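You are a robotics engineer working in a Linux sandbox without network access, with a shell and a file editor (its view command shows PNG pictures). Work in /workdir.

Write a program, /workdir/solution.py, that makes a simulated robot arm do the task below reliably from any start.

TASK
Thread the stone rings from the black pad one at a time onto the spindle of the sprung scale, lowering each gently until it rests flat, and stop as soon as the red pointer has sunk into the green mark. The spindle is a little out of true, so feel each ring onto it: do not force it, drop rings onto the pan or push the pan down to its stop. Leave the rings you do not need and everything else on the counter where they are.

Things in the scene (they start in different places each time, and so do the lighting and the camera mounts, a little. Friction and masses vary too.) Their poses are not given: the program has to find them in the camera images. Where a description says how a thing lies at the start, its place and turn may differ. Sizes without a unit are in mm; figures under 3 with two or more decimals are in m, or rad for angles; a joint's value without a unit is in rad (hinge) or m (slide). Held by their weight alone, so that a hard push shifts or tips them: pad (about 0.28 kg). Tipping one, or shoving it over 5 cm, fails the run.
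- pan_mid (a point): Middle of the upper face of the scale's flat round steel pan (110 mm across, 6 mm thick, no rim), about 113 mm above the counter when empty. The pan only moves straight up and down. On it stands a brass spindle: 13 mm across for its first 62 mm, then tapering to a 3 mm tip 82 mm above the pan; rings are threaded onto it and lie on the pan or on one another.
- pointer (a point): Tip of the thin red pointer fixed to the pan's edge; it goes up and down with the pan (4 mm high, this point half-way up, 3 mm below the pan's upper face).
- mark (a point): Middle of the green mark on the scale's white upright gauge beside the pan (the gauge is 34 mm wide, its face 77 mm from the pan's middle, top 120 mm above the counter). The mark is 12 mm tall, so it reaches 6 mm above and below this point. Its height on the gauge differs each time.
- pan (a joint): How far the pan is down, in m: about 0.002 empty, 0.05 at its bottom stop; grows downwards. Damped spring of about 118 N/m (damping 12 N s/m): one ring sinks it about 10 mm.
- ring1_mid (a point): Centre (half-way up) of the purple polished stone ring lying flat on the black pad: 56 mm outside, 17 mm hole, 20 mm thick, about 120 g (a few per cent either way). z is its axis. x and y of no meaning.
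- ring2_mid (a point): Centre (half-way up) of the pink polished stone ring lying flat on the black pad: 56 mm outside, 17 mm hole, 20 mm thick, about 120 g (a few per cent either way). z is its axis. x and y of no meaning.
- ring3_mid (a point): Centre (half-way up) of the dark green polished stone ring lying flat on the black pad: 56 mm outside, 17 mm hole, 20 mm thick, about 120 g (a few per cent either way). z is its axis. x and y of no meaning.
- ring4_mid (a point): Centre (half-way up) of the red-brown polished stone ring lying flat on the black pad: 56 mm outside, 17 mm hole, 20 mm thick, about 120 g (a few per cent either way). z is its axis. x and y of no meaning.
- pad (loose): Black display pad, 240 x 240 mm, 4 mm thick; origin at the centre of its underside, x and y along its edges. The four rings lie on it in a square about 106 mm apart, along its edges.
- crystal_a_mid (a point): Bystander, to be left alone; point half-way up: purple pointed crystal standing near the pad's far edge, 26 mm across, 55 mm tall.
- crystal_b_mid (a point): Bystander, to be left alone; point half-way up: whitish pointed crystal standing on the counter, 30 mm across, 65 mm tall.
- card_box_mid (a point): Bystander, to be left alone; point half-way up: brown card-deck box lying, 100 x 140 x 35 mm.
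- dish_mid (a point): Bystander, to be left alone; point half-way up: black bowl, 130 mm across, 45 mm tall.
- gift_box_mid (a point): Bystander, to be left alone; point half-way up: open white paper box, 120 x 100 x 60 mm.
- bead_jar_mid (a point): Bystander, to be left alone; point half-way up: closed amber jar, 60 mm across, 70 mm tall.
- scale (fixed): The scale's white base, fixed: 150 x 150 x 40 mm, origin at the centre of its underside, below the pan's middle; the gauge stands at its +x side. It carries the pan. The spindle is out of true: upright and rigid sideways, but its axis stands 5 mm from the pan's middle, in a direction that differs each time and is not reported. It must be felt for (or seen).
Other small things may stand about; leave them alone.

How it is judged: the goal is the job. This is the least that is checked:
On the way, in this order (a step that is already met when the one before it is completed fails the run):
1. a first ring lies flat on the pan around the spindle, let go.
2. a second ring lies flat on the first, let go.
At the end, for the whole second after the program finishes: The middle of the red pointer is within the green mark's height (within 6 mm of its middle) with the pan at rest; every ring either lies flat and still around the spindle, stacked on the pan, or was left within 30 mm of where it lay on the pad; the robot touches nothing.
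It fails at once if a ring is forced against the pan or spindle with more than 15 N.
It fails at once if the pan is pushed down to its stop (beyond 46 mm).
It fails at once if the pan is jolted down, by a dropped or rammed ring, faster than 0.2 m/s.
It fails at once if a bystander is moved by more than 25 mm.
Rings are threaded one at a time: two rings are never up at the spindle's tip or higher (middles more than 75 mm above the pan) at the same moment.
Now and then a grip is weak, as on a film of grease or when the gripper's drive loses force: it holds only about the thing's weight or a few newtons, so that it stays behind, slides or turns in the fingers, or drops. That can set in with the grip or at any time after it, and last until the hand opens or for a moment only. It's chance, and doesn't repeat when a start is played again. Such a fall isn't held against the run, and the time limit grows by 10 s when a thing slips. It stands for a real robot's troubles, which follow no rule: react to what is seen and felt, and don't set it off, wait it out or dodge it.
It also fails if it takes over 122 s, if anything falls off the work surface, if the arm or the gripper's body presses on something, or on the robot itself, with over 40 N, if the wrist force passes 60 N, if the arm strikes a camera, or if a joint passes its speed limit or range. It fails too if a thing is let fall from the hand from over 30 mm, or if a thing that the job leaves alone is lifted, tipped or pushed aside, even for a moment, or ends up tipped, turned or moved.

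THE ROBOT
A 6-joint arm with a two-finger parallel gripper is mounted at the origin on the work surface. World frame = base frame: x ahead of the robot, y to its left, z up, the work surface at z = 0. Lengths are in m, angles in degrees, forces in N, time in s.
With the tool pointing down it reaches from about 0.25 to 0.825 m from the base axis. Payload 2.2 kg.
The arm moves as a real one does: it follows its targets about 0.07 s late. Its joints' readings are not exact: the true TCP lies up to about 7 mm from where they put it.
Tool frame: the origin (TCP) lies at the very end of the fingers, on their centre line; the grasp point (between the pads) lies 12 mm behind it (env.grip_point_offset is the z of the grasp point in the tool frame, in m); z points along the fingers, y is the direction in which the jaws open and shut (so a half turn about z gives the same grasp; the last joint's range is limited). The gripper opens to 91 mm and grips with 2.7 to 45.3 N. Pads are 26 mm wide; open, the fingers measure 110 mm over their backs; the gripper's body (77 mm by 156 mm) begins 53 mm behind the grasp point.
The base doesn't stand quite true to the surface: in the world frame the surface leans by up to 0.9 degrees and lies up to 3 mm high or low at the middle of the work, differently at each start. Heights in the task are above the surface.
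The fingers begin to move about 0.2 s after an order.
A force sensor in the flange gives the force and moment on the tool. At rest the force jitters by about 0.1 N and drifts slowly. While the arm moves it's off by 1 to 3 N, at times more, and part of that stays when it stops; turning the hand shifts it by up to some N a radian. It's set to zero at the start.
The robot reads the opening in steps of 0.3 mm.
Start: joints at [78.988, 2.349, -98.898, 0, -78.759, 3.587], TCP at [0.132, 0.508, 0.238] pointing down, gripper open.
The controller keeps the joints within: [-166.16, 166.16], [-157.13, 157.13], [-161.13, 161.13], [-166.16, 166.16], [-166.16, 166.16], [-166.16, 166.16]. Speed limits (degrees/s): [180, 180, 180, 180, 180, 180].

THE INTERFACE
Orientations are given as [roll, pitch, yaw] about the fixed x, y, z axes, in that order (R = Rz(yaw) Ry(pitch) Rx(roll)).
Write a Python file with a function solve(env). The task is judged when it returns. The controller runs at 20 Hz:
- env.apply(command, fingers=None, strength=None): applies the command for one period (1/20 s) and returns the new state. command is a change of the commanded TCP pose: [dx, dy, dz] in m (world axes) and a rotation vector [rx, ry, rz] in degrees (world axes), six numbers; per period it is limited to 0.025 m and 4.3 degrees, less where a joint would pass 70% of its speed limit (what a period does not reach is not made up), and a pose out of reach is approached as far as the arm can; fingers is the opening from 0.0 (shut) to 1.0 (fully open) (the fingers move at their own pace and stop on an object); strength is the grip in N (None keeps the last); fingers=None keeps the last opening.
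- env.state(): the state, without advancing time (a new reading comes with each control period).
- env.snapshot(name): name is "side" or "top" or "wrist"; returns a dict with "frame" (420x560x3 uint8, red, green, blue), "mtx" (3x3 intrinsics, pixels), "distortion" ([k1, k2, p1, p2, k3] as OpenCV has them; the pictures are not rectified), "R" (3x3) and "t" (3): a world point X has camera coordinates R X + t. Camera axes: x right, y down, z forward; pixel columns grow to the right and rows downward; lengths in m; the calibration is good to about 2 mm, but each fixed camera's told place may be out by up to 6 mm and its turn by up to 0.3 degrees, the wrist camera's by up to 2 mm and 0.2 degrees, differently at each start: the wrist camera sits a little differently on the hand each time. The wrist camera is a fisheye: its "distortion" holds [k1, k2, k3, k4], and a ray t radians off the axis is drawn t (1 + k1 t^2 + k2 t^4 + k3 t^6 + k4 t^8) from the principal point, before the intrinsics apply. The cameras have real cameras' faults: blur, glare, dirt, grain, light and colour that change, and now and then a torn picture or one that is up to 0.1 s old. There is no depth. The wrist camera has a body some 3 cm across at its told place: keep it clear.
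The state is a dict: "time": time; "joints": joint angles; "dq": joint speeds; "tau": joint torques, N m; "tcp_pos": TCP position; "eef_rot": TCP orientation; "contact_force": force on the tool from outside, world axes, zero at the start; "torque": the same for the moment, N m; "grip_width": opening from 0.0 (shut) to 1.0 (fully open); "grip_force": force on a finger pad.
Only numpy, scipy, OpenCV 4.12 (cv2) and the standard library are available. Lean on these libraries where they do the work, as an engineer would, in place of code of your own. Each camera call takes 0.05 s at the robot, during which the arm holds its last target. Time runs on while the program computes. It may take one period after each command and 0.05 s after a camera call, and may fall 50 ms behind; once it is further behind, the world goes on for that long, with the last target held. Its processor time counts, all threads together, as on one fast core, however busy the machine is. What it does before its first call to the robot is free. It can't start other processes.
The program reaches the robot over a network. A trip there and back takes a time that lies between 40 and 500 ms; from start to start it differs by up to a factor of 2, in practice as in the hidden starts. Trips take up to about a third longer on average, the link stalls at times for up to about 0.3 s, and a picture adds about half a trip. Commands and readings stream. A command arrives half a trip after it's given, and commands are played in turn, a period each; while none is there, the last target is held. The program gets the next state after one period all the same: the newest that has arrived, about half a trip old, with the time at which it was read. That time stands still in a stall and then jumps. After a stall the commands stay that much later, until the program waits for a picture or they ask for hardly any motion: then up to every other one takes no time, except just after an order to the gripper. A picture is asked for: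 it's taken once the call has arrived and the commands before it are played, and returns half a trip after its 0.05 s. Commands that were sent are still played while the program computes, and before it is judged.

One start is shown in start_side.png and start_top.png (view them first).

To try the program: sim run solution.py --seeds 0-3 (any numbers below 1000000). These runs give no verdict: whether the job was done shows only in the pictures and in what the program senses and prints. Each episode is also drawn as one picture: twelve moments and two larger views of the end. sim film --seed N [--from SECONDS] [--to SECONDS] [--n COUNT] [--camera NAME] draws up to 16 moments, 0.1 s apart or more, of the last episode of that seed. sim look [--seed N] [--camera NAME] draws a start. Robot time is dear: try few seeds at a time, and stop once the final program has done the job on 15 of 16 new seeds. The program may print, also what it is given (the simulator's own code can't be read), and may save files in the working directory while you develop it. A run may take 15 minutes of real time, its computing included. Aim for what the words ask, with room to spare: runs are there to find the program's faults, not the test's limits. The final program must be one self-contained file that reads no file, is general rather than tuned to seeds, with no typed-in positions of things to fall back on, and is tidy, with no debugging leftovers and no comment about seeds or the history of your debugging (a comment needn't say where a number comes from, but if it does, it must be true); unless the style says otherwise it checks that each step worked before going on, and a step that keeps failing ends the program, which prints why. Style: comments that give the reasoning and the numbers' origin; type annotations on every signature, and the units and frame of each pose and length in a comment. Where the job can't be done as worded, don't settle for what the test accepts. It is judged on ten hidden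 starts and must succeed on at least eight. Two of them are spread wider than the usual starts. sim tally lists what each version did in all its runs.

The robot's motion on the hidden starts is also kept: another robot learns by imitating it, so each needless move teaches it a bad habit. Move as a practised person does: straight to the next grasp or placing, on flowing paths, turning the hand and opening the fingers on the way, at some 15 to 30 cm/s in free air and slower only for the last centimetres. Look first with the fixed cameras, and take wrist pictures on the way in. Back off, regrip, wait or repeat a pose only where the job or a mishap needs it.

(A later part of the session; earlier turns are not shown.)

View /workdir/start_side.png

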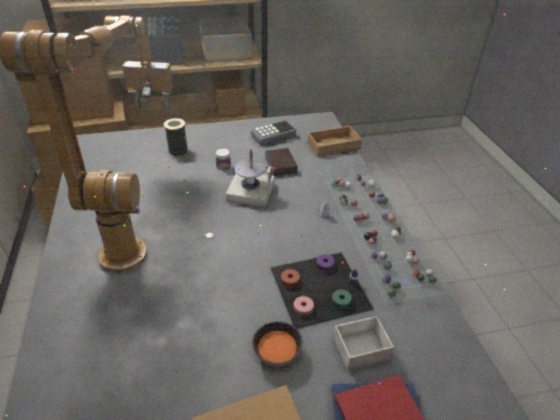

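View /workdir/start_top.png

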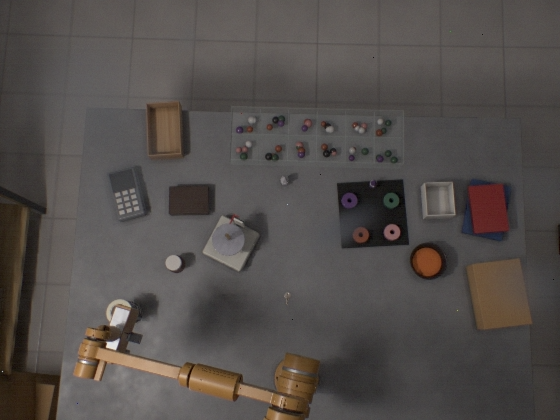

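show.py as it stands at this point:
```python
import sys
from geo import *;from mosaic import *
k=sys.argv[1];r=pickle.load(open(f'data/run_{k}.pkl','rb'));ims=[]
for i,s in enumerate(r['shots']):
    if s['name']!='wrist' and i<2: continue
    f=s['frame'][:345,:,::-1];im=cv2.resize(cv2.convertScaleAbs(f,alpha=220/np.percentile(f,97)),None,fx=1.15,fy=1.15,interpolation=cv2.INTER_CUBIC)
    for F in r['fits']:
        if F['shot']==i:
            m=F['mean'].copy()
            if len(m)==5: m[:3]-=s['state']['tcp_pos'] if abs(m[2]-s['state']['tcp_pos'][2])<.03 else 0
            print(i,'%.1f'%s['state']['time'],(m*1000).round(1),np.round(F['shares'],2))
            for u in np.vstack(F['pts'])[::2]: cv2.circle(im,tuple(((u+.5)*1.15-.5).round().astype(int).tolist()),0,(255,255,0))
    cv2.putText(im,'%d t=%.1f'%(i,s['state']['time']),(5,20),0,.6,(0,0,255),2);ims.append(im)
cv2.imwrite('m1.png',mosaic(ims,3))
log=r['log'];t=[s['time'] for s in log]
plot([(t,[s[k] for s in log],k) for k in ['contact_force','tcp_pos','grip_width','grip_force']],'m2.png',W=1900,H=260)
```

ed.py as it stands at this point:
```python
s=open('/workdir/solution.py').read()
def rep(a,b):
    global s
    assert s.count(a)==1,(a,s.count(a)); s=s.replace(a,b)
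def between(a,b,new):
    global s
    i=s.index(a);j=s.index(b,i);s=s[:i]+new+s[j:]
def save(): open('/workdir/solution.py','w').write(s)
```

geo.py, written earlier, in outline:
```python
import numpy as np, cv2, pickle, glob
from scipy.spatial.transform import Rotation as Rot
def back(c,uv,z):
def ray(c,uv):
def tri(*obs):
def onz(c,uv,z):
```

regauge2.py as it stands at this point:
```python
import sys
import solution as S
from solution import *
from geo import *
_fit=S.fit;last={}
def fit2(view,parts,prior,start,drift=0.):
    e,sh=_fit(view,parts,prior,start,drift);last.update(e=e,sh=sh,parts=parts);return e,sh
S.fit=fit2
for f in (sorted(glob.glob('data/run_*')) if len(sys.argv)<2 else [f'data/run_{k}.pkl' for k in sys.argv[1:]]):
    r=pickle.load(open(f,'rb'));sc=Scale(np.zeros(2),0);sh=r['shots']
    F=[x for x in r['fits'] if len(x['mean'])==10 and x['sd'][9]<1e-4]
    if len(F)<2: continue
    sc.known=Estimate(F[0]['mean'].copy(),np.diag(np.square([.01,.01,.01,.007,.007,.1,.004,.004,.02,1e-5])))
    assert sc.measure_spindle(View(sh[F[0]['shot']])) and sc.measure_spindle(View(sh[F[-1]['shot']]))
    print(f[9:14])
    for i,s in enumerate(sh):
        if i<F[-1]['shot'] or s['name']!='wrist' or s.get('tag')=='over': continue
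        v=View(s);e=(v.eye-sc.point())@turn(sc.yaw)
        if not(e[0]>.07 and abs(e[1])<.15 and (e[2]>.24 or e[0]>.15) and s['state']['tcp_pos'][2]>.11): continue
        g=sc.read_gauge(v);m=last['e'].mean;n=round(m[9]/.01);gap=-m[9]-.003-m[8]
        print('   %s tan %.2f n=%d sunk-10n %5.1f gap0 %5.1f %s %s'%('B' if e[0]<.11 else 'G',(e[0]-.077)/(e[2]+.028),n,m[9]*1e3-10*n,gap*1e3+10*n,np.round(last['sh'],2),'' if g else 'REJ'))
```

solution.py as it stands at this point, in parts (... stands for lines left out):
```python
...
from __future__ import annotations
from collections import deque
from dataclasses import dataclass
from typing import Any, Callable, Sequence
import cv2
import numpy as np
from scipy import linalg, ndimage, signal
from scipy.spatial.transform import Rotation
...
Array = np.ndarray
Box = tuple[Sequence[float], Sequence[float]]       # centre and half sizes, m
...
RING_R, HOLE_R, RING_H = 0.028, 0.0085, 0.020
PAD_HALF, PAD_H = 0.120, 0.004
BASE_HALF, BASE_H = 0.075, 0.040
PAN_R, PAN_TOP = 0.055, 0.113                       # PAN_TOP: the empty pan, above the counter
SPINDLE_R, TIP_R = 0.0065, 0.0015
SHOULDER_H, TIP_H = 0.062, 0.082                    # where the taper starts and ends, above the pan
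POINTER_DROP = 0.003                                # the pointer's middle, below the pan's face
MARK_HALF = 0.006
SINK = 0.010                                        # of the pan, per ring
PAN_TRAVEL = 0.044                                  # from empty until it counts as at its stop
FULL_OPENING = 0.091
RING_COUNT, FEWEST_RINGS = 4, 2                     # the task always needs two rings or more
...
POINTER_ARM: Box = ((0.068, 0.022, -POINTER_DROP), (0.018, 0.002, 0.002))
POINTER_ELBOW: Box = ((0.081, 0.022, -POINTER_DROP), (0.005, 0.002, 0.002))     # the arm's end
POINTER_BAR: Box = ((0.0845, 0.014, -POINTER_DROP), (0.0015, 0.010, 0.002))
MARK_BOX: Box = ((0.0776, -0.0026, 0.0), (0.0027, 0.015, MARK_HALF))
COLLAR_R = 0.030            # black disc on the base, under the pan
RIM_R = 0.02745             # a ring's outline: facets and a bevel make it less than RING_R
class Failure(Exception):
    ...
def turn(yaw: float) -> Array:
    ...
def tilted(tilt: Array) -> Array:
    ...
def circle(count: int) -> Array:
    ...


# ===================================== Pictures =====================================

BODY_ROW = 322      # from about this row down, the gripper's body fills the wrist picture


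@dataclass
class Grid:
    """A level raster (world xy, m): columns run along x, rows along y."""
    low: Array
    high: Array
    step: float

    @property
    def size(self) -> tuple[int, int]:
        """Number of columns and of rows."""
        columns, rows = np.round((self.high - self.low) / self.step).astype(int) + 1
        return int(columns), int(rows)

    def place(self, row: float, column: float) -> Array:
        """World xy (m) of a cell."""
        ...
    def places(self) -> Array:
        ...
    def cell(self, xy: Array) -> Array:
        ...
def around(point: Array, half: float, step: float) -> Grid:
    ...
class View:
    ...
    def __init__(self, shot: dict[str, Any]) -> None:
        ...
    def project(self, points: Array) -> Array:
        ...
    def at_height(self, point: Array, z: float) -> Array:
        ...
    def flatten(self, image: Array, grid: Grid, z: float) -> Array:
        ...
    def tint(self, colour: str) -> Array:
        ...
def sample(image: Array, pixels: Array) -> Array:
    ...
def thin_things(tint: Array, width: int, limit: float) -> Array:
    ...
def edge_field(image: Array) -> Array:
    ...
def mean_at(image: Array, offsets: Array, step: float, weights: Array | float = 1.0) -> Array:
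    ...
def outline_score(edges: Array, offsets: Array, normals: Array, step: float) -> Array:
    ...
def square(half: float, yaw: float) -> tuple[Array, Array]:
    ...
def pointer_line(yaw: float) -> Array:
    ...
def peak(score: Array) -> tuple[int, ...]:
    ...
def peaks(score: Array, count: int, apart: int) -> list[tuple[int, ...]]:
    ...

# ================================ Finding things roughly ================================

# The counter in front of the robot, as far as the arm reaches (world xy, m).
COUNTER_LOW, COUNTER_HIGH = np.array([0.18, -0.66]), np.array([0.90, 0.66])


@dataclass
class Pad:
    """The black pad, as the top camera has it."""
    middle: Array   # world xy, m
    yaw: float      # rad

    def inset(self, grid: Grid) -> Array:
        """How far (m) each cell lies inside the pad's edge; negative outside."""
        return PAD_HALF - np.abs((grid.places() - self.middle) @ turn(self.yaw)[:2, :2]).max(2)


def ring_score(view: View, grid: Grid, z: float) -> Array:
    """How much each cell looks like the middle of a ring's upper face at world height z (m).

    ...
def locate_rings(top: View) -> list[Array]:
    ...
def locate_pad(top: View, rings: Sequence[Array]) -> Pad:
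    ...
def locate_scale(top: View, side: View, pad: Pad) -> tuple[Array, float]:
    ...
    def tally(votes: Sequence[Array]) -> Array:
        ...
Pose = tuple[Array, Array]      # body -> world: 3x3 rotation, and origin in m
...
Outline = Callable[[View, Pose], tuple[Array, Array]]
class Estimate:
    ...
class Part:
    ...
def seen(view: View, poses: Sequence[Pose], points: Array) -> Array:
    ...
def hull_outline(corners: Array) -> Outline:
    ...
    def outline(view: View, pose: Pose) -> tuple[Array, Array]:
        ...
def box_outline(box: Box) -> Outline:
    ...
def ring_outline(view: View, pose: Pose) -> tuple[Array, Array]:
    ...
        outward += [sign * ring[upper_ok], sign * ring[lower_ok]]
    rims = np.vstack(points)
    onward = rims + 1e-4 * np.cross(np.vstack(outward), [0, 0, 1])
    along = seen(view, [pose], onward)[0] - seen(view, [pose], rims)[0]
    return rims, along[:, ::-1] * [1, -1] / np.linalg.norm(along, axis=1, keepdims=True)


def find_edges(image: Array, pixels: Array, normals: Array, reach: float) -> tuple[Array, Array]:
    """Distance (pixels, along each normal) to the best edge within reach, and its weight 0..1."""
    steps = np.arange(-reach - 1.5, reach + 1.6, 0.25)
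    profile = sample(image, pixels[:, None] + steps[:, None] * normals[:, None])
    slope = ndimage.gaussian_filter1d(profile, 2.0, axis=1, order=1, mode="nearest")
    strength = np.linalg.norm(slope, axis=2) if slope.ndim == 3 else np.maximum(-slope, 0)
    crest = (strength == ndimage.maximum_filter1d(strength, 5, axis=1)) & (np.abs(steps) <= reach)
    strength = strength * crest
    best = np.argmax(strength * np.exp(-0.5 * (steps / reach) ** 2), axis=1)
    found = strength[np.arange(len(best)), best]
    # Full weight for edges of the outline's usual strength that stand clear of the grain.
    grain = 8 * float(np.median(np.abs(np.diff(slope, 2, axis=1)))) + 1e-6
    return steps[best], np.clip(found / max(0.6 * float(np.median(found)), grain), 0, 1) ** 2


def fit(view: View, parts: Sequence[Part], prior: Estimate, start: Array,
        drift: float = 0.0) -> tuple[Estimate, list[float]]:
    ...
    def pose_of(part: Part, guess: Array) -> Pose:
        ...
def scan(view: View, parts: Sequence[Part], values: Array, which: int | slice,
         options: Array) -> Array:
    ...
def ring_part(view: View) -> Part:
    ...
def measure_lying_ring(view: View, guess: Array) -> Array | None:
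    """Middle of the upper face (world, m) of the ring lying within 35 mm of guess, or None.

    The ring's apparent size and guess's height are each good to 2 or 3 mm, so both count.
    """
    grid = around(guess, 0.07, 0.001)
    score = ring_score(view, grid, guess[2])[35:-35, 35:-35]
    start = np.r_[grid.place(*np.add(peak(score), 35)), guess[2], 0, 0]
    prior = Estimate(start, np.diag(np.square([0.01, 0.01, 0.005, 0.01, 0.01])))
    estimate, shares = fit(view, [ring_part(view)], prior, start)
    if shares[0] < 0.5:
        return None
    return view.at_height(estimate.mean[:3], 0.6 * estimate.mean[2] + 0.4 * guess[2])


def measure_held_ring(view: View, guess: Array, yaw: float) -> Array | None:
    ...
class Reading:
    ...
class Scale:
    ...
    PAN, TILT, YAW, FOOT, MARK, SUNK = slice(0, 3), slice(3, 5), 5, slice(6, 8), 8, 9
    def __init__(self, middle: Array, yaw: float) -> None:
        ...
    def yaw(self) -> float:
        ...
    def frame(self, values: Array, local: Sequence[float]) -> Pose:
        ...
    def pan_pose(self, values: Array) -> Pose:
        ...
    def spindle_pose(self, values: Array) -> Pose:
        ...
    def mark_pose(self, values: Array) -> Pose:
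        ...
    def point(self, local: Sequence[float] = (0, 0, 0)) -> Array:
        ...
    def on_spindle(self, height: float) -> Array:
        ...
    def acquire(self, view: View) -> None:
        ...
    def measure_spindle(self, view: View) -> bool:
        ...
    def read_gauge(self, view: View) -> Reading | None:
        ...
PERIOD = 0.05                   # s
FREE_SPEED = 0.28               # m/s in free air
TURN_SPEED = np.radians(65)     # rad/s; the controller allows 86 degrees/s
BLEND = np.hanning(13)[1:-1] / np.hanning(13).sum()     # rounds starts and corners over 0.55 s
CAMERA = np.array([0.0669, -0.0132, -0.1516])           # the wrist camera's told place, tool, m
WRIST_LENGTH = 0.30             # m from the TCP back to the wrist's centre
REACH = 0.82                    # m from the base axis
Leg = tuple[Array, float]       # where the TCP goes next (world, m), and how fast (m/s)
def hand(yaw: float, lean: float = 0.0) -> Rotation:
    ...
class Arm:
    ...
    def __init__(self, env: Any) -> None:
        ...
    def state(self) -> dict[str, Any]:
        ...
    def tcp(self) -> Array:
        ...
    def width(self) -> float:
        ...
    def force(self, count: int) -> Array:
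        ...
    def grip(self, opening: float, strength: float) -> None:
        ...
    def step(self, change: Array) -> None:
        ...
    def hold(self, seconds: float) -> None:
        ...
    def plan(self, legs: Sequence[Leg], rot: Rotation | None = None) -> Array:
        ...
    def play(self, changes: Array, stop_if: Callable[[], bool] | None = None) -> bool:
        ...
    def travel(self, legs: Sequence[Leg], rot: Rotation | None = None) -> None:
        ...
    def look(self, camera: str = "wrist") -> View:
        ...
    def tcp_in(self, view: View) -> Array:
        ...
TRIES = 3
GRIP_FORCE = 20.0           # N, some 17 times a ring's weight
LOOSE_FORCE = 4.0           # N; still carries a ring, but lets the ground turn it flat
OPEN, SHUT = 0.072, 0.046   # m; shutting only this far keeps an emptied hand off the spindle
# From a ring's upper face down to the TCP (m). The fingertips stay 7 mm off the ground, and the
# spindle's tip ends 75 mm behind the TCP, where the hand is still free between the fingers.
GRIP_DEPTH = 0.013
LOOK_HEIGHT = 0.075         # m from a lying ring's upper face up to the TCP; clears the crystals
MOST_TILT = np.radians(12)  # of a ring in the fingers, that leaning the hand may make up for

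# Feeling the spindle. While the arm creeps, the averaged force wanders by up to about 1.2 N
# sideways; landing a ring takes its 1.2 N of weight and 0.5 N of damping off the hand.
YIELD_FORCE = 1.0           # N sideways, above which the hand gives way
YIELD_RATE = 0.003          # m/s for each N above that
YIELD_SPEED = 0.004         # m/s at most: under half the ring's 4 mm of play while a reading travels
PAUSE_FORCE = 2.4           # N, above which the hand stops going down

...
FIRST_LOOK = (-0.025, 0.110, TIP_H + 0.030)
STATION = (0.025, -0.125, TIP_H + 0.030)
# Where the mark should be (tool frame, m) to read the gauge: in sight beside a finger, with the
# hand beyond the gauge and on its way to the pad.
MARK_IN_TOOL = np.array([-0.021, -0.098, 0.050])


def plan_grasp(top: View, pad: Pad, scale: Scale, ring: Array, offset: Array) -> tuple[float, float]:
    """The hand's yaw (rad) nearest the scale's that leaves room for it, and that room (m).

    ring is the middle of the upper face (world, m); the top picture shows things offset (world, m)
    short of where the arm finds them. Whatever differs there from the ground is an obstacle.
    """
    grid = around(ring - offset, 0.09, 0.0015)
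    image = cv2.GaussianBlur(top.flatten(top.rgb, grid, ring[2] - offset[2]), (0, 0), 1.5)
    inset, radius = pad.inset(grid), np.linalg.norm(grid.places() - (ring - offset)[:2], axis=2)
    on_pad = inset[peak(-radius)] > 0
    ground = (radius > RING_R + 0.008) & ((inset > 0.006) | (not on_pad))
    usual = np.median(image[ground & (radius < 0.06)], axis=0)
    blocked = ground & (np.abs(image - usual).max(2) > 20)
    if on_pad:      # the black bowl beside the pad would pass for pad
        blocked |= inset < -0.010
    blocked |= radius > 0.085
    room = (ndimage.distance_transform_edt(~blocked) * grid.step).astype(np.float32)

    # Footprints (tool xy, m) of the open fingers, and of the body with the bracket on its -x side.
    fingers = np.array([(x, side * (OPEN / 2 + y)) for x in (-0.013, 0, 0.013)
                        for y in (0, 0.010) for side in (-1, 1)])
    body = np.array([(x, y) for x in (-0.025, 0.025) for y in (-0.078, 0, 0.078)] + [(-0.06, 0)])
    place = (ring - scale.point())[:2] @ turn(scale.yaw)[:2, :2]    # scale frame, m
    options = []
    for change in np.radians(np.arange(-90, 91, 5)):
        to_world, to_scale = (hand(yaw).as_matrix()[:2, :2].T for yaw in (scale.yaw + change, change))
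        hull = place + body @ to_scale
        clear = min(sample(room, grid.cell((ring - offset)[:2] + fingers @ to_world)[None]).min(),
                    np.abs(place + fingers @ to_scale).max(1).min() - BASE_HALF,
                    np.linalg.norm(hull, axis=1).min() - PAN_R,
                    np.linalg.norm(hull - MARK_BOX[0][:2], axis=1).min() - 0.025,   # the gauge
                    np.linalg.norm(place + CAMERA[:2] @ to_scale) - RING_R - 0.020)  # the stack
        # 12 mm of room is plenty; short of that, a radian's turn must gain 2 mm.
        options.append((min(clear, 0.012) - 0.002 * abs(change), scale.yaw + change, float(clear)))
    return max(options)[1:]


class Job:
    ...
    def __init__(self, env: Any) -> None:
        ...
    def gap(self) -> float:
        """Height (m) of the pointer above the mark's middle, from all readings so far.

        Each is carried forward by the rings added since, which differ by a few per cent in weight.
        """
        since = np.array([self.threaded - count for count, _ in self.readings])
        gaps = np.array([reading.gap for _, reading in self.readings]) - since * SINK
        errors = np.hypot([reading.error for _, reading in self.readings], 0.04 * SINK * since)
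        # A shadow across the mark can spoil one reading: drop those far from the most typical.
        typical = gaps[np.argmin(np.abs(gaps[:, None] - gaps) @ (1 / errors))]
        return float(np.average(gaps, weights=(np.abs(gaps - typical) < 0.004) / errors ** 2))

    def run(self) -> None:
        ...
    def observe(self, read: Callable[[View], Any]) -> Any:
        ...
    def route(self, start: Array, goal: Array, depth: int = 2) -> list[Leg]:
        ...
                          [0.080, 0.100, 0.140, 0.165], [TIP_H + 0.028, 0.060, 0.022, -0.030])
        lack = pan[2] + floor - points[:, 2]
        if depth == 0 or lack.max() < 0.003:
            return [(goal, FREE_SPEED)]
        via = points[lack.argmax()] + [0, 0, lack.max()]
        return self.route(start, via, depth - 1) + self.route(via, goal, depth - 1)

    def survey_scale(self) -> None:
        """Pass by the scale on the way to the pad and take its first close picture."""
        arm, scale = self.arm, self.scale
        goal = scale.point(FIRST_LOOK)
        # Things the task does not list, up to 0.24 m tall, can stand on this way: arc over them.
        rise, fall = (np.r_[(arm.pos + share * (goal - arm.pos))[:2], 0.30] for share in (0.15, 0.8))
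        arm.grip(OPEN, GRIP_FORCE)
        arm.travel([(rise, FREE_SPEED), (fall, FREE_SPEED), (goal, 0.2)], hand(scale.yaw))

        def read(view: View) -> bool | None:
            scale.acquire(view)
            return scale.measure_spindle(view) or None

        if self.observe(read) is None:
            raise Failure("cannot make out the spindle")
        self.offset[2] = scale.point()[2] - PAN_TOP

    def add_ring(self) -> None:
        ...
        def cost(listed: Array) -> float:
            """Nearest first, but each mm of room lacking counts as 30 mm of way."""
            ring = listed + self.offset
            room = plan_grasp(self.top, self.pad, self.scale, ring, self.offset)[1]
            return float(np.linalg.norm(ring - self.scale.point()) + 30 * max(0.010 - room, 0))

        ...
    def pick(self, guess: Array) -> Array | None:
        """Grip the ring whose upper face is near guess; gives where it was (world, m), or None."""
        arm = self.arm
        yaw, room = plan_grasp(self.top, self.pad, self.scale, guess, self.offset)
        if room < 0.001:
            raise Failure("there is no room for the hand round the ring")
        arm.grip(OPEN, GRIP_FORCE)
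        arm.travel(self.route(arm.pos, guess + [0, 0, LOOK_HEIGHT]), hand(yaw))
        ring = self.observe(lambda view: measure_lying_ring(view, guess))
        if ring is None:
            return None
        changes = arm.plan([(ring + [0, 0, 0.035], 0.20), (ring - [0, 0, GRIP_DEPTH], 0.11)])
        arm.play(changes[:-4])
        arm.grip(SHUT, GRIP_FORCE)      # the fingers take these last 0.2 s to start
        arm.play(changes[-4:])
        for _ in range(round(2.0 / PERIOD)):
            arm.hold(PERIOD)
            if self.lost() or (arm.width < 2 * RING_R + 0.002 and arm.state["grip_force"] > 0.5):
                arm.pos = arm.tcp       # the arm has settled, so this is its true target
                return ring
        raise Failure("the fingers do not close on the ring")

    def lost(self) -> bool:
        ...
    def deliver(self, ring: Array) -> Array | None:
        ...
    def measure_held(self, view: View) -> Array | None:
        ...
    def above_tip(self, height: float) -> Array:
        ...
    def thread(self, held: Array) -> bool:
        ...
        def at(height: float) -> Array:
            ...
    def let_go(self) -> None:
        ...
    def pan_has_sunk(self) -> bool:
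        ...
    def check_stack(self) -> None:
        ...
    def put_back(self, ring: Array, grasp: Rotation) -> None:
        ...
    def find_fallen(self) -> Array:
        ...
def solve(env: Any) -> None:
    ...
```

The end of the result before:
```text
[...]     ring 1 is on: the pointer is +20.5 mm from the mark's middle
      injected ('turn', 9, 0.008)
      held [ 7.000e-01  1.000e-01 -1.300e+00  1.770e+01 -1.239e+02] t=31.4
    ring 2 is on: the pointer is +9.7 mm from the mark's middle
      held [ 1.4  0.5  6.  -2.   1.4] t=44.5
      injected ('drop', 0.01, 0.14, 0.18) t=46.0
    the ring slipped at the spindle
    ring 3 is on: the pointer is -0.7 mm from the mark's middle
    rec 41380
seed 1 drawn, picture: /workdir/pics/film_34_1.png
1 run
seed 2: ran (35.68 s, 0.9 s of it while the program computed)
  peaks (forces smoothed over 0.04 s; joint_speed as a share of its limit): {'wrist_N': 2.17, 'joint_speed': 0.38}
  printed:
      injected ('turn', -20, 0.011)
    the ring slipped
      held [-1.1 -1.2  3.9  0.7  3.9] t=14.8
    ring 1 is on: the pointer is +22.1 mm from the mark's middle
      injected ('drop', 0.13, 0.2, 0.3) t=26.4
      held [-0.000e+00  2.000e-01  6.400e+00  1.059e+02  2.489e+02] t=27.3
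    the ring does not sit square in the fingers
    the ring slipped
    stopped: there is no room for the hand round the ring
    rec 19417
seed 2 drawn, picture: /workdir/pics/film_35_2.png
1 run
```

```bash
cd /workdir; python3 show.py 41380 | sed -n 1,14p; python3 show.py 19417
```

View /workdir/m1.png

View /workdir/pics/film_35_2.png

```text
2 4.4 [586.5 143.8 112.2   2.2  -2.9 155.   -3.2  -4.8 -28.    0. ] [0.94 0.96 0.88]
3 7.4 [ 576.9 -219.8   27.9   -1.1   -2.9] [0.82]
4 11.5 [-1.8 -1.5  9.6 -0.4  0.5] [0.48]
4 11.5 [  -5.    -2.2   13.1   29.7 -194.5] [0.49]
4 11.5 [584.9 145.6 116.   -4.3  -2.  150.8  -1.5  -4.2 -28.   -0. ] [0.73 0.94 0.61]
4 11.5 [584.7 145.7 116.1  -4.3  -1.6 148.4  -1.5  -4.3 -35.4   0.6] [0.83 0.89 0.77]
6 14.1 [560.1  -2.2  22.1   0.1   0.6] [0.8]
7 18.1 [ 1.3 -0.5 17.2 -2.   1.6] [0.72]
7 18.1 [ 1.3 -0.5 17.1 -3.7 14.6] [0.7]
7 18.1 [584.7 145.6 115.6  -5.   -3.  151.1  -1.5  -4.3 -28.   -0. ] [0.74 0.9  0.82]
7 18.1 [584.6 145.7 115.6  -5.   -2.7 150.1  -1.4  -4.3 -36.4   0.8] [0.88 0.89 0.77]
8 24.4 [584.6 145.5 115.6  -4.2  -2.7 152.7  -1.5  -4.1 -32.7  10.3] [0.68 0.76 0.75]
9 27.0 [ 415.6 -261.5   28.8   -2.4   -3. ] [0.8]
10 31.4 [ 0.1  0.4 10.2  1.  -1.4] [0.49]
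2 4.6 [ 531.    83.3  114.2   -2.8   -5.5 -409.    -6.6   -2.4  -28.    -0. ] [0.99 0.97 0.9 ]
3 7.2 [ 491.8 -120.    25.    -0.3   -1.3] [0.91]
4 11.0 [ 484.8 -124.1   24.7   -1.9   -3.2] [0.77]
5 14.8 [-1.7 -2.1 12.6  0.7  3.9] [0.56]
5 14.8 [-1.7 -2.2 12.2 16.4 37.4] [0.7]
5 14.8 [ 531.    84.3  116.9   -4.7   -4.3 -404.4   -5.4   -1.3  -28.    -0. ] [0.99 0.81 0.82]
5 14.8 [ 530.9   84.2  116.9   -4.8   -4.6 -401.5   -5.4   -1.1  -36.     0.5] [0.78 0.84 0.77]
6 21.2 [ 530.8   84.4  116.9   -4.6   -4.3 -405.    -5.4   -1.4  -35.2   10.2] [0.83 0.92 0.74]
7 23.1 [604.5 -86.4  26.2  -6.8   2.2] [0.83]
8 27.3 [ 1.3 -1.2 17.5  0.6  0.4] [0.47]
8 27.3 [  2.6  -1.6  16.5 105.9 248.9] [0.58]
8 27.3 [ 531.    84.6  117.    -4.3   -3.2 -408.8   -5.4   -1.6  -48.5   10. ] [0.84 0.84 0.76]
9 32.2 [627.9 -65.1  23.6   1.   -0.5] [0.61]
```

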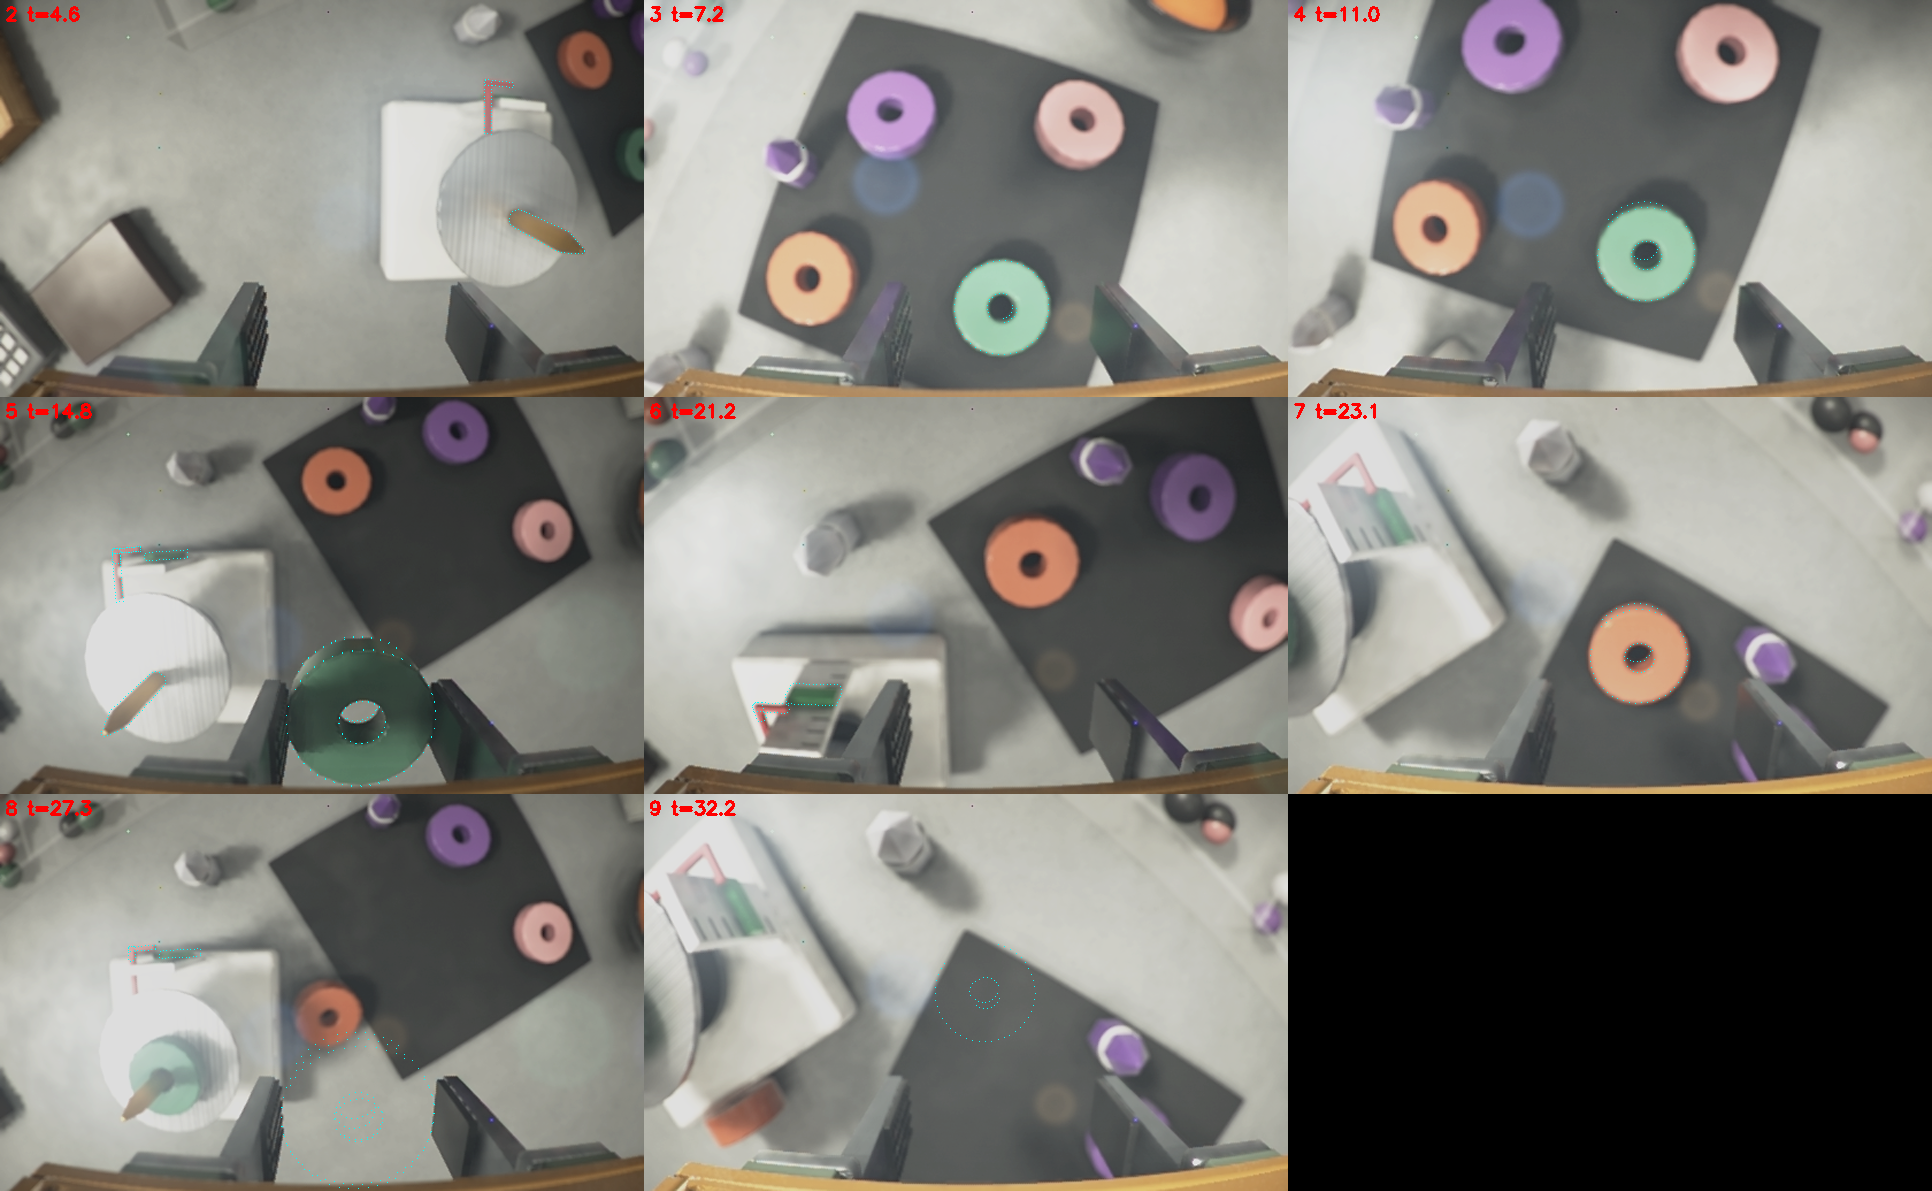

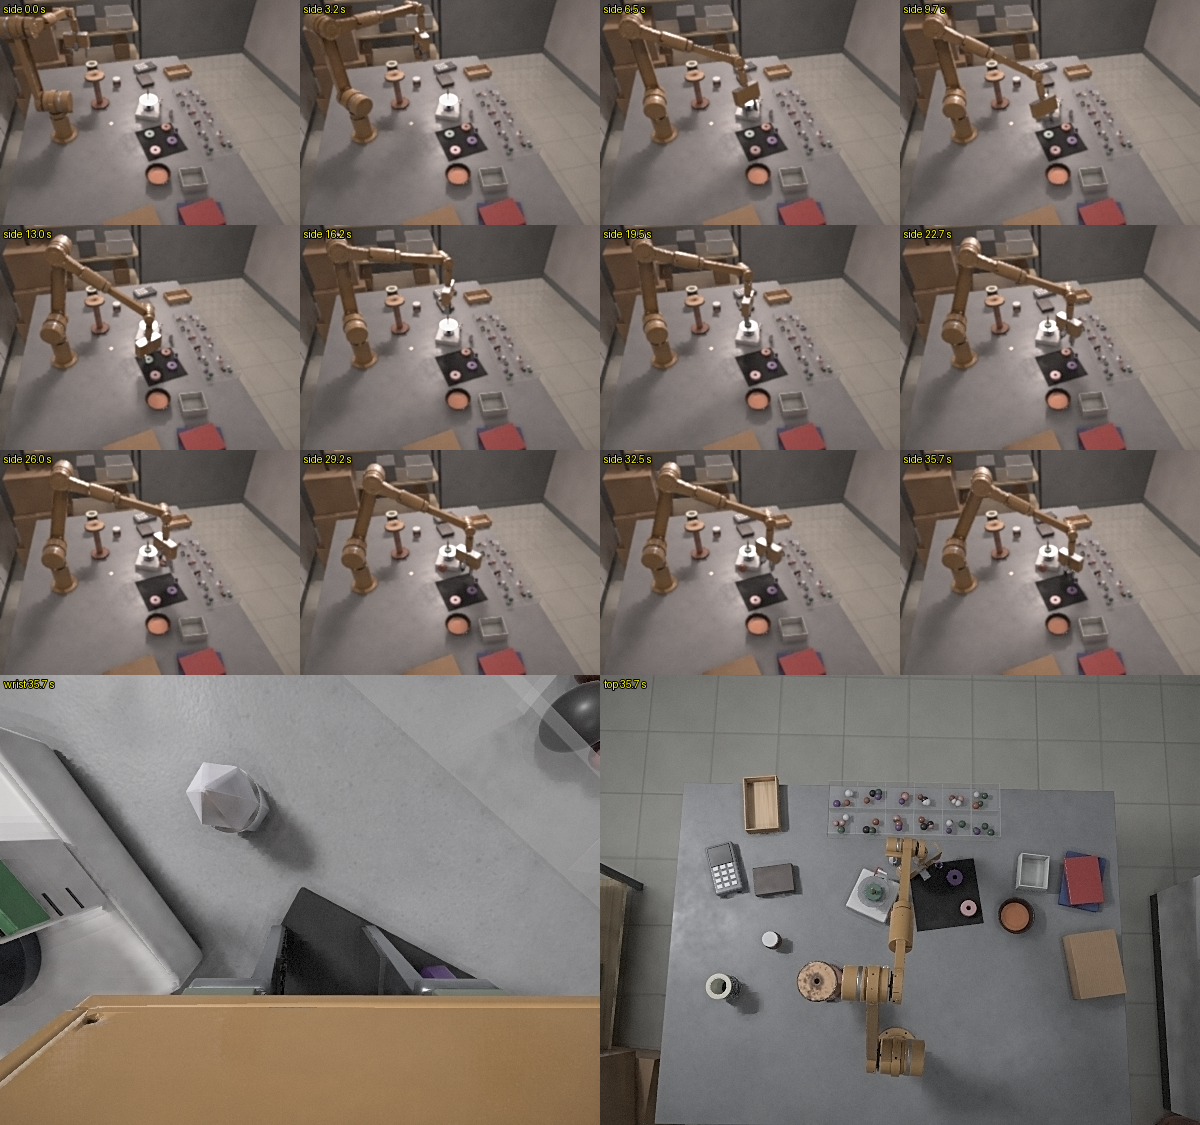

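```bash
cd /workdir; python3 - <<'E'
from ed import *
rep('''def find_edges(image: Array, pixels: Array, normals: Array, reach: float) -> tuple[Array, Array]:
    """Distance (pixels, along each normal) to the best edge within reach, and its weight 0..1."""''','''def faintest_edge(image: Array) -> float:
    """The least slope (per pixel) that stands clear of an image's grain and soft shading."""
    slopes = np.abs(image[:BODY_ROW:5, 2::5] - image[:BODY_ROW:5, :-2:5]) / 2
    if image.ndim == 3:
        return 2.0 + 3 * float(np.median(np.linalg.norm(slopes, axis=2)))
    return 0.004 + 4 * float(np.median(slopes))


def find_edges(image: Array, pixels: Array, normals: Array, reach: float) -> tuple[Array, Array]:
    """Distance (pixels, along each normal) to the best edge within reach, and its weight 0..1."""''')
rep('''order=1, mode="nearest")''','''order=1, mode="nearest") / 0.25''')
between('''    # Full weight for edges''','def fit(','''    full = max(0.6 * float(np.median(found)), faintest_edge(image))     # strength for full weight
    return steps[best], np.clip(found / full, 0, 1) ** 2


''')
rep("    if shares[0] < 0.5:\n        return None\n    return view.at","    if score.max() < 0.5 or shares[0] < 0.4:\n        return None\n    return view.at")
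rep("np.abs(gaps - typical) < 0.004","np.abs(gaps - typical) < 0.003")
between('def plan_grasp','class Job','''@dataclass
class Grasp:
    """A way to turn the hand over a lying ring."""
    yaw: float      # rad, world
    room: float     # m from the open hand to the nearest thing, or to what may be only a shadow
    fits: bool      # whether the hand clears the things whose places are known


''')
rep('''    def survey_scale(self)''','''    def room_map(self, ring: Array) -> tuple[Grid, Array]:
        """Round a ring (world, m), how far (m) each cell is from what is not bare ground.

        The ground is judged in the top picture from the start, where the arm does not hide it.
        """
        listed = ring - self.offset
        grid = around(listed, 0.09, 0.0015)
        image = cv2.GaussianBlur(self.top.flatten(self.top.rgb, grid, listed[2]), (0, 0), 1.5)
        inset, radius = self.pad.inset(grid), np.linalg.norm(grid.places() - listed[:2], axis=2)
        on_pad = inset[peak(-radius)] > 0
        ground = (radius > RING_R + 0.008) & ((inset > 0.006) | (not on_pad))
        usual = np.median(image[ground & (radius < 0.06)], axis=0)
        blocked = (ground & (np.abs(image - usual).max(2) > 20)) | (radius > 0.085)
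        if on_pad:      # the black bowl beside the pad would pass for pad
            blocked |= inset < -0.010
        room = ndimage.distance_transform_edt(~blocked) - ndimage.distance_transform_edt(blocked)
        return around(ring, 0.09, grid.step), (room * grid.step).astype(np.float32)

    def plan_grasp(self, ring: Array) -> Grasp:
        """The yaw nearest the scale's that leaves room for the hand over a ring (world, m)."""
        scale, (grid, room) = self.scale, self.room_map(ring)
        others = [other + self.offset for other in self.rings]
        others = [other for other in others if np.linalg.norm(other - ring) > RING_R]
        # Round things (world position and radius, m) that each footprint has to keep out of.
        pan, gauge = (scale.point(), PAN_R), (scale.point(MARK_BOX[0]), 0.025)
        keep_out = [(FINGERS, [(other, RING_R) for other in others]), (BODY, [pan, gauge]),
                    (CAMERA[None, :2], [(scale.on_spindle(0), SPINDLE_R + CAMERA_R)])]
        options = []
        for change in np.radians(np.arange(-90, 91, 5)):
            to_world = hand(scale.yaw + change).as_matrix()[:2, :2].T
            tips = ring[:2] + FINGERS @ to_world
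            by_base = np.abs((tips - scale.point()[:2]) @ turn(scale.yaw)[:2, :2]).max(1) - BASE_HALF
            known = min([by_base.min()] + [
                np.linalg.norm(ring[:2] + footprint @ to_world - middle[:2], axis=1).min() - radius
                for footprint, things in keep_out for middle, radius in things])
            clear = float(min(known, sample(room, grid.cell(tips)[None]).min()))
            # 12 mm of room is plenty; short of that, a radian's turn must gain 2 mm.
            worth = min(clear, 0.012) + 2 * min(known - 0.006, 0) - 0.002 * abs(change)
            options.append((known > 0.001, worth, Grasp(scale.yaw + change, clear, known > 0.001)))
        return max(options, key=lambda option: option[:2])[2]

    def survey_scale(self)''')
rep("room = plan_grasp(self.top, self.pad, self.scale, ring, self.offset)[1]","room = self.plan_grasp(ring).room")
rep('''        arm = self.arm
        yaw, room = plan_grasp(self.top, self.pad, self.scale, guess, self.offset)
        if room < 0.001:''','''        arm, grasp = self.arm, self.plan_grasp(guess)
        if not grasp.fits:''')
rep("guess + [0, 0, LOOK_HEIGHT]), hand(yaw))","guess + [0, 0, LOOK_HEIGHT]), hand(grasp.yaw))")
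rep('''# Feeling the spindle.''','''# Footprints (tool xy, m) of the open fingers, and of the body with the bracket on its -x side.
FINGERS = np.array([(x, side * (OPEN / 2 + y)) for x in (-0.013, 0, 0.013)
                    for y in (0, 0.010) for side in (-1, 1)])
BODY = np.array([(x, y) for x in (-0.025, 0.025) for y in np.linspace(-0.078, 0.078, 7)]
                + [(-0.060, y) for y in (-0.015, 0.015)])
CAMERA_R = 0.017            # m

# Feeling the spindle.''')
save()
E
cat > shares.py <<'E'
import solution as S,sys
from solution import *
from geo import *
_fit=S.fit;last=[]
def fit2(*a,**k):
    e,sh=_fit(*a,**k);last.append(np.round(sh,2).tolist());return e,sh
S.fit=fit2
for f in (sorted(glob.glob('data/run_*')) if len(sys.argv)<2 else [f'data/run_{k}.pkl' for k in sys.argv[1:]]):
    r=pickle.load(open(f,'rb'));sh=r['shots'];sc=Scale(np.zeros(2),0);done=set();o={'lying':[],'held':[],'none':[],'spindle':[]}
    F=[x for x in r['fits'] if len(x['mean'])==10 and x['sd'][9]<1e-4]
    sc.known=Estimate(F[0]['mean'].copy(),np.diag(np.square([.01,.01,.01,.007,.007,.1,.004,.004,.02,1e-5])))
    for x in F: sc.measure_spindle(View(sh[x['shot']]));o['spindle'].append(last[-1])
    for i,s in enumerate(sh):
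        if s['name']!='wrist': continue
        v=View(s);X=[x for x in r['fits'] if x['shot']==i and len(x['mean'])==5];st=s['state']
        if X and X[0]['mean'][2]<.1:
            m=measure_lying_ring(v,X[0]['start'][:3]);o['lying'].append((last[-1][0],m is not None))
        elif abs(abs(st['eef_rot'][0])-180)<2 and abs(st['eef_rot'][1])<2:
            tcp=v.eye-Rot.from_euler('xyz',st['eef_rot'],degrees=True).apply(CAMERA)
            m=measure_held_ring(v,tcp+[0,0,.013],np.radians(st['eef_rot'][2]));o['held' if st['grip_force']>5 else 'none'].append((last[-2][0],last[-1][0]))
    print(f[9:14],o)
E
python3 shares.py; python3 regauge2.py
```

```text
12209 {'lying': [(0.83, True), (0.8, True)], 'held': [(0.75, 0.73), (0.72, 0.71)], 'none': [(0.0, 0.0)], 'spindle': [[0.97, 0.96, 0.9], [0.85, 0.81, 0.63]]}
19417 {'lying': [(0.91, True), (0.77, True), (0.83, True), (0.1, False)], 'held': [(0.56, 0.7)], 'none': [(0.02, 0.01), (0.12, 0.15)], 'spindle': [[0.99, 0.97, 0.9], [0.99, 0.81, 0.84]]}
36604 {'lying': [(0.86, True), (0.88, True), (0.88, True)], 'held': [(0.72, 0.79), (0.7, 0.74), (0.63, 0.71)], 'none': [(0.09, 0.21)], 'spindle': [[0.93, 0.94, 0.8], [0.82, 0.97, 0.9]]}
41380 {'lying': [(0.82, True), (0.8, True), (0.8, True), (0.86, True)], 'held': [(0.72, 0.71), (0.49, 0.78), (0.72, 0.76)], 'none': [(0.06, 0.1), (0.22, 0.25), (0.26, 0.3), (0.04, 0.07)], 'spindle': [[0.95, 0.97, 0.87], [0.72, 0.94, 0.68], [0.77, 0.9, 0.82]]}
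54089 {'lying': [(0.84, True)], 'held': [], 'none': [(0.04, 0.04)], 'spindle': [[0.87, 0.97, 0.88]]}
64854 {'lying': [(0.87, True), (0.83, True), (0.92, True)], 'held': [(0.8, 0.86), (0.86, 0.85), (0.69, 0.7), (0.64, 0.66)], 'none': [(0.05, 0.05)], 'spindle': [[0.95, 0.96, 0.85], [0.91, 0.87, 0.82], [0.93, 0.88, 0.82]]}
71913 {'lying': [(0.76, True), (0.81, True)], 'held': [(0.73, 0.76), (0.76, 0.8)], 'none': [(0.16, 0.13)], 'spindle': [[0.94, 0.96, 0.9], [0.97, 0.84, 0.79]]}
72725 {'lying': [(0.75, True), (0.77, True)], 'held': [(0.73, 0.7), (0.71, 0.55)], 'none': [(0.06, 0.11)], 'spindle': [[0.94, 0.96, 0.88], [1.0, 0.81, 0.89]]}
12209
   B tan 0.05 n=0 sunk-10n   0.9 gap0  22.9 [0.88 0.84 0.88] 
   G tan 0.79 n=1 sunk-10n   0.5 gap0  19.8 [0.66 0.66 0.06] 
   B tan 0.05 n=1 sunk-10n   2.0 gap0  22.7 [0.91 0.65 0.8 ] 
   G tan 0.79 n=2 sunk-10n   0.6 gap0  20.8 [0.69 0.67 0.  ] 
   G tan 1.82 n=2 sunk-10n   1.1 gap0  22.7 [0.66 0.71 0.11] 
19417
   B tan 0.05 n=0 sunk-10n   0.5 gap0  32.2 [0.79 0.82 0.77] 
   G tan 0.79 n=1 sunk-10n   0.2 gap0  31.9 [0.81 0.92 0.77] 
   B tan 0.05 n=1 sunk-10n   0.0 gap0  45.2 [0.82 0.84 0.76] 
36604
   B tan 0.05 n=0 sunk-10n  -0.4 gap0  33.4 [0.97 0.87 0.77] 
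   G tan 0.79 n=1 sunk-10n  -0.1 gap0  34.0 [0.85 0.82 0.69] 
   B tan 0.04 n=1 sunk-10n  -0.7 gap0  34.3 [0.94 0.89 0.84] 
   G tan 0.79 n=2 sunk-10n  -0.6 gap0  34.4 [0.87 0.84 0.71] 
   B tan 0.04 n=2 sunk-10n  -1.5 gap0  34.5 [0.9  0.86 0.79] 
   G tan 0.79 n=3 sunk-10n   0.1 gap0  33.9 [0.79 0.85 0.7 ] 
   G tan 1.82 n=3 sunk-10n   0.6 gap0  33.7 [0.71 0.72 0.7 ] 
41380
   B tan 0.04 n=0 sunk-10n   0.3 gap0  32.7 [0.86 0.87 0.73] 
   G tan 0.79 n=1 sunk-10n   0.2 gap0  29.2 [0.67 0.78 0.75] 
   B tan 0.04 n=1 sunk-10n   0.8 gap0  29.2 [0.84 0.86 0.76] 
   G tan 0.78 n=2 sunk-10n  -0.2 gap0  28.7 [0.65 0.86 0.77] 
   B tan 0.05 n=2 sunk-10n   1.3 gap0  29.1 [0.93 0.81 0.75] 
   G tan 0.78 n=3 sunk-10n  -0.0 gap0  28.6 [0.71 0.96 0.7 ] 
64854
   B tan 0.04 n=0 sunk-10n   0.1 gap0  20.0 [0.85 0.89 0.77] 
   G tan 0.79 n=1 sunk-10n  -0.4 gap0  26.5 [0.82 0.86 0.71] 
   B tan 0.04 n=1 sunk-10n  -0.6 gap0  24.3 [0.81 0.89 0.76] 
   G tan 0.78 n=2 sunk-10n  -0.1 gap0  26.0 [0.86 0.86 0.71] 
   B tan 0.04 n=2 sunk-10n  -0.8 gap0  25.7 [0.85 0.81 0.79] 
   G tan 0.78 n=3 sunk-10n   0.2 gap0  25.9 [0.86 0.85 0.63] 
71913
   B tan 0.05 n=0 sunk-10n   1.0 gap0  20.8 [0.77 0.84 0.77] 
   G tan 0.79 n=1 sunk-10n   0.8 gap0  22.1 [0.76 0.84 0.72] 
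   B tan 0.05 n=1 sunk-10n   1.1 gap0  20.8 [0.84 0.76 0.8 ] 
   G tan 0.79 n=2 sunk-10n   0.4 gap0  24.1 [0.54 0.88 0.87] 
72725
   B tan 0.05 n=0 sunk-10n   0.1 gap0  20.9 [0.98 0.89 0.81] 
   G tan 0.79 n=1 sunk-10n   0.1 gap0  20.7 [0.91 0.86 0.62] 
   B tan 0.05 n=1 sunk-10n   0.0 gap0  21.1 [0.96 0.89 0.76] 
   G tan 0.79 n=2 sunk-10n  -0.1 gap0  21.3 [0.86 0.8  0.71] 
   G tan 1.82 n=2 sunk-10n  -0.3 gap0  20.9 [0.57 0.71 0.7 ]
```

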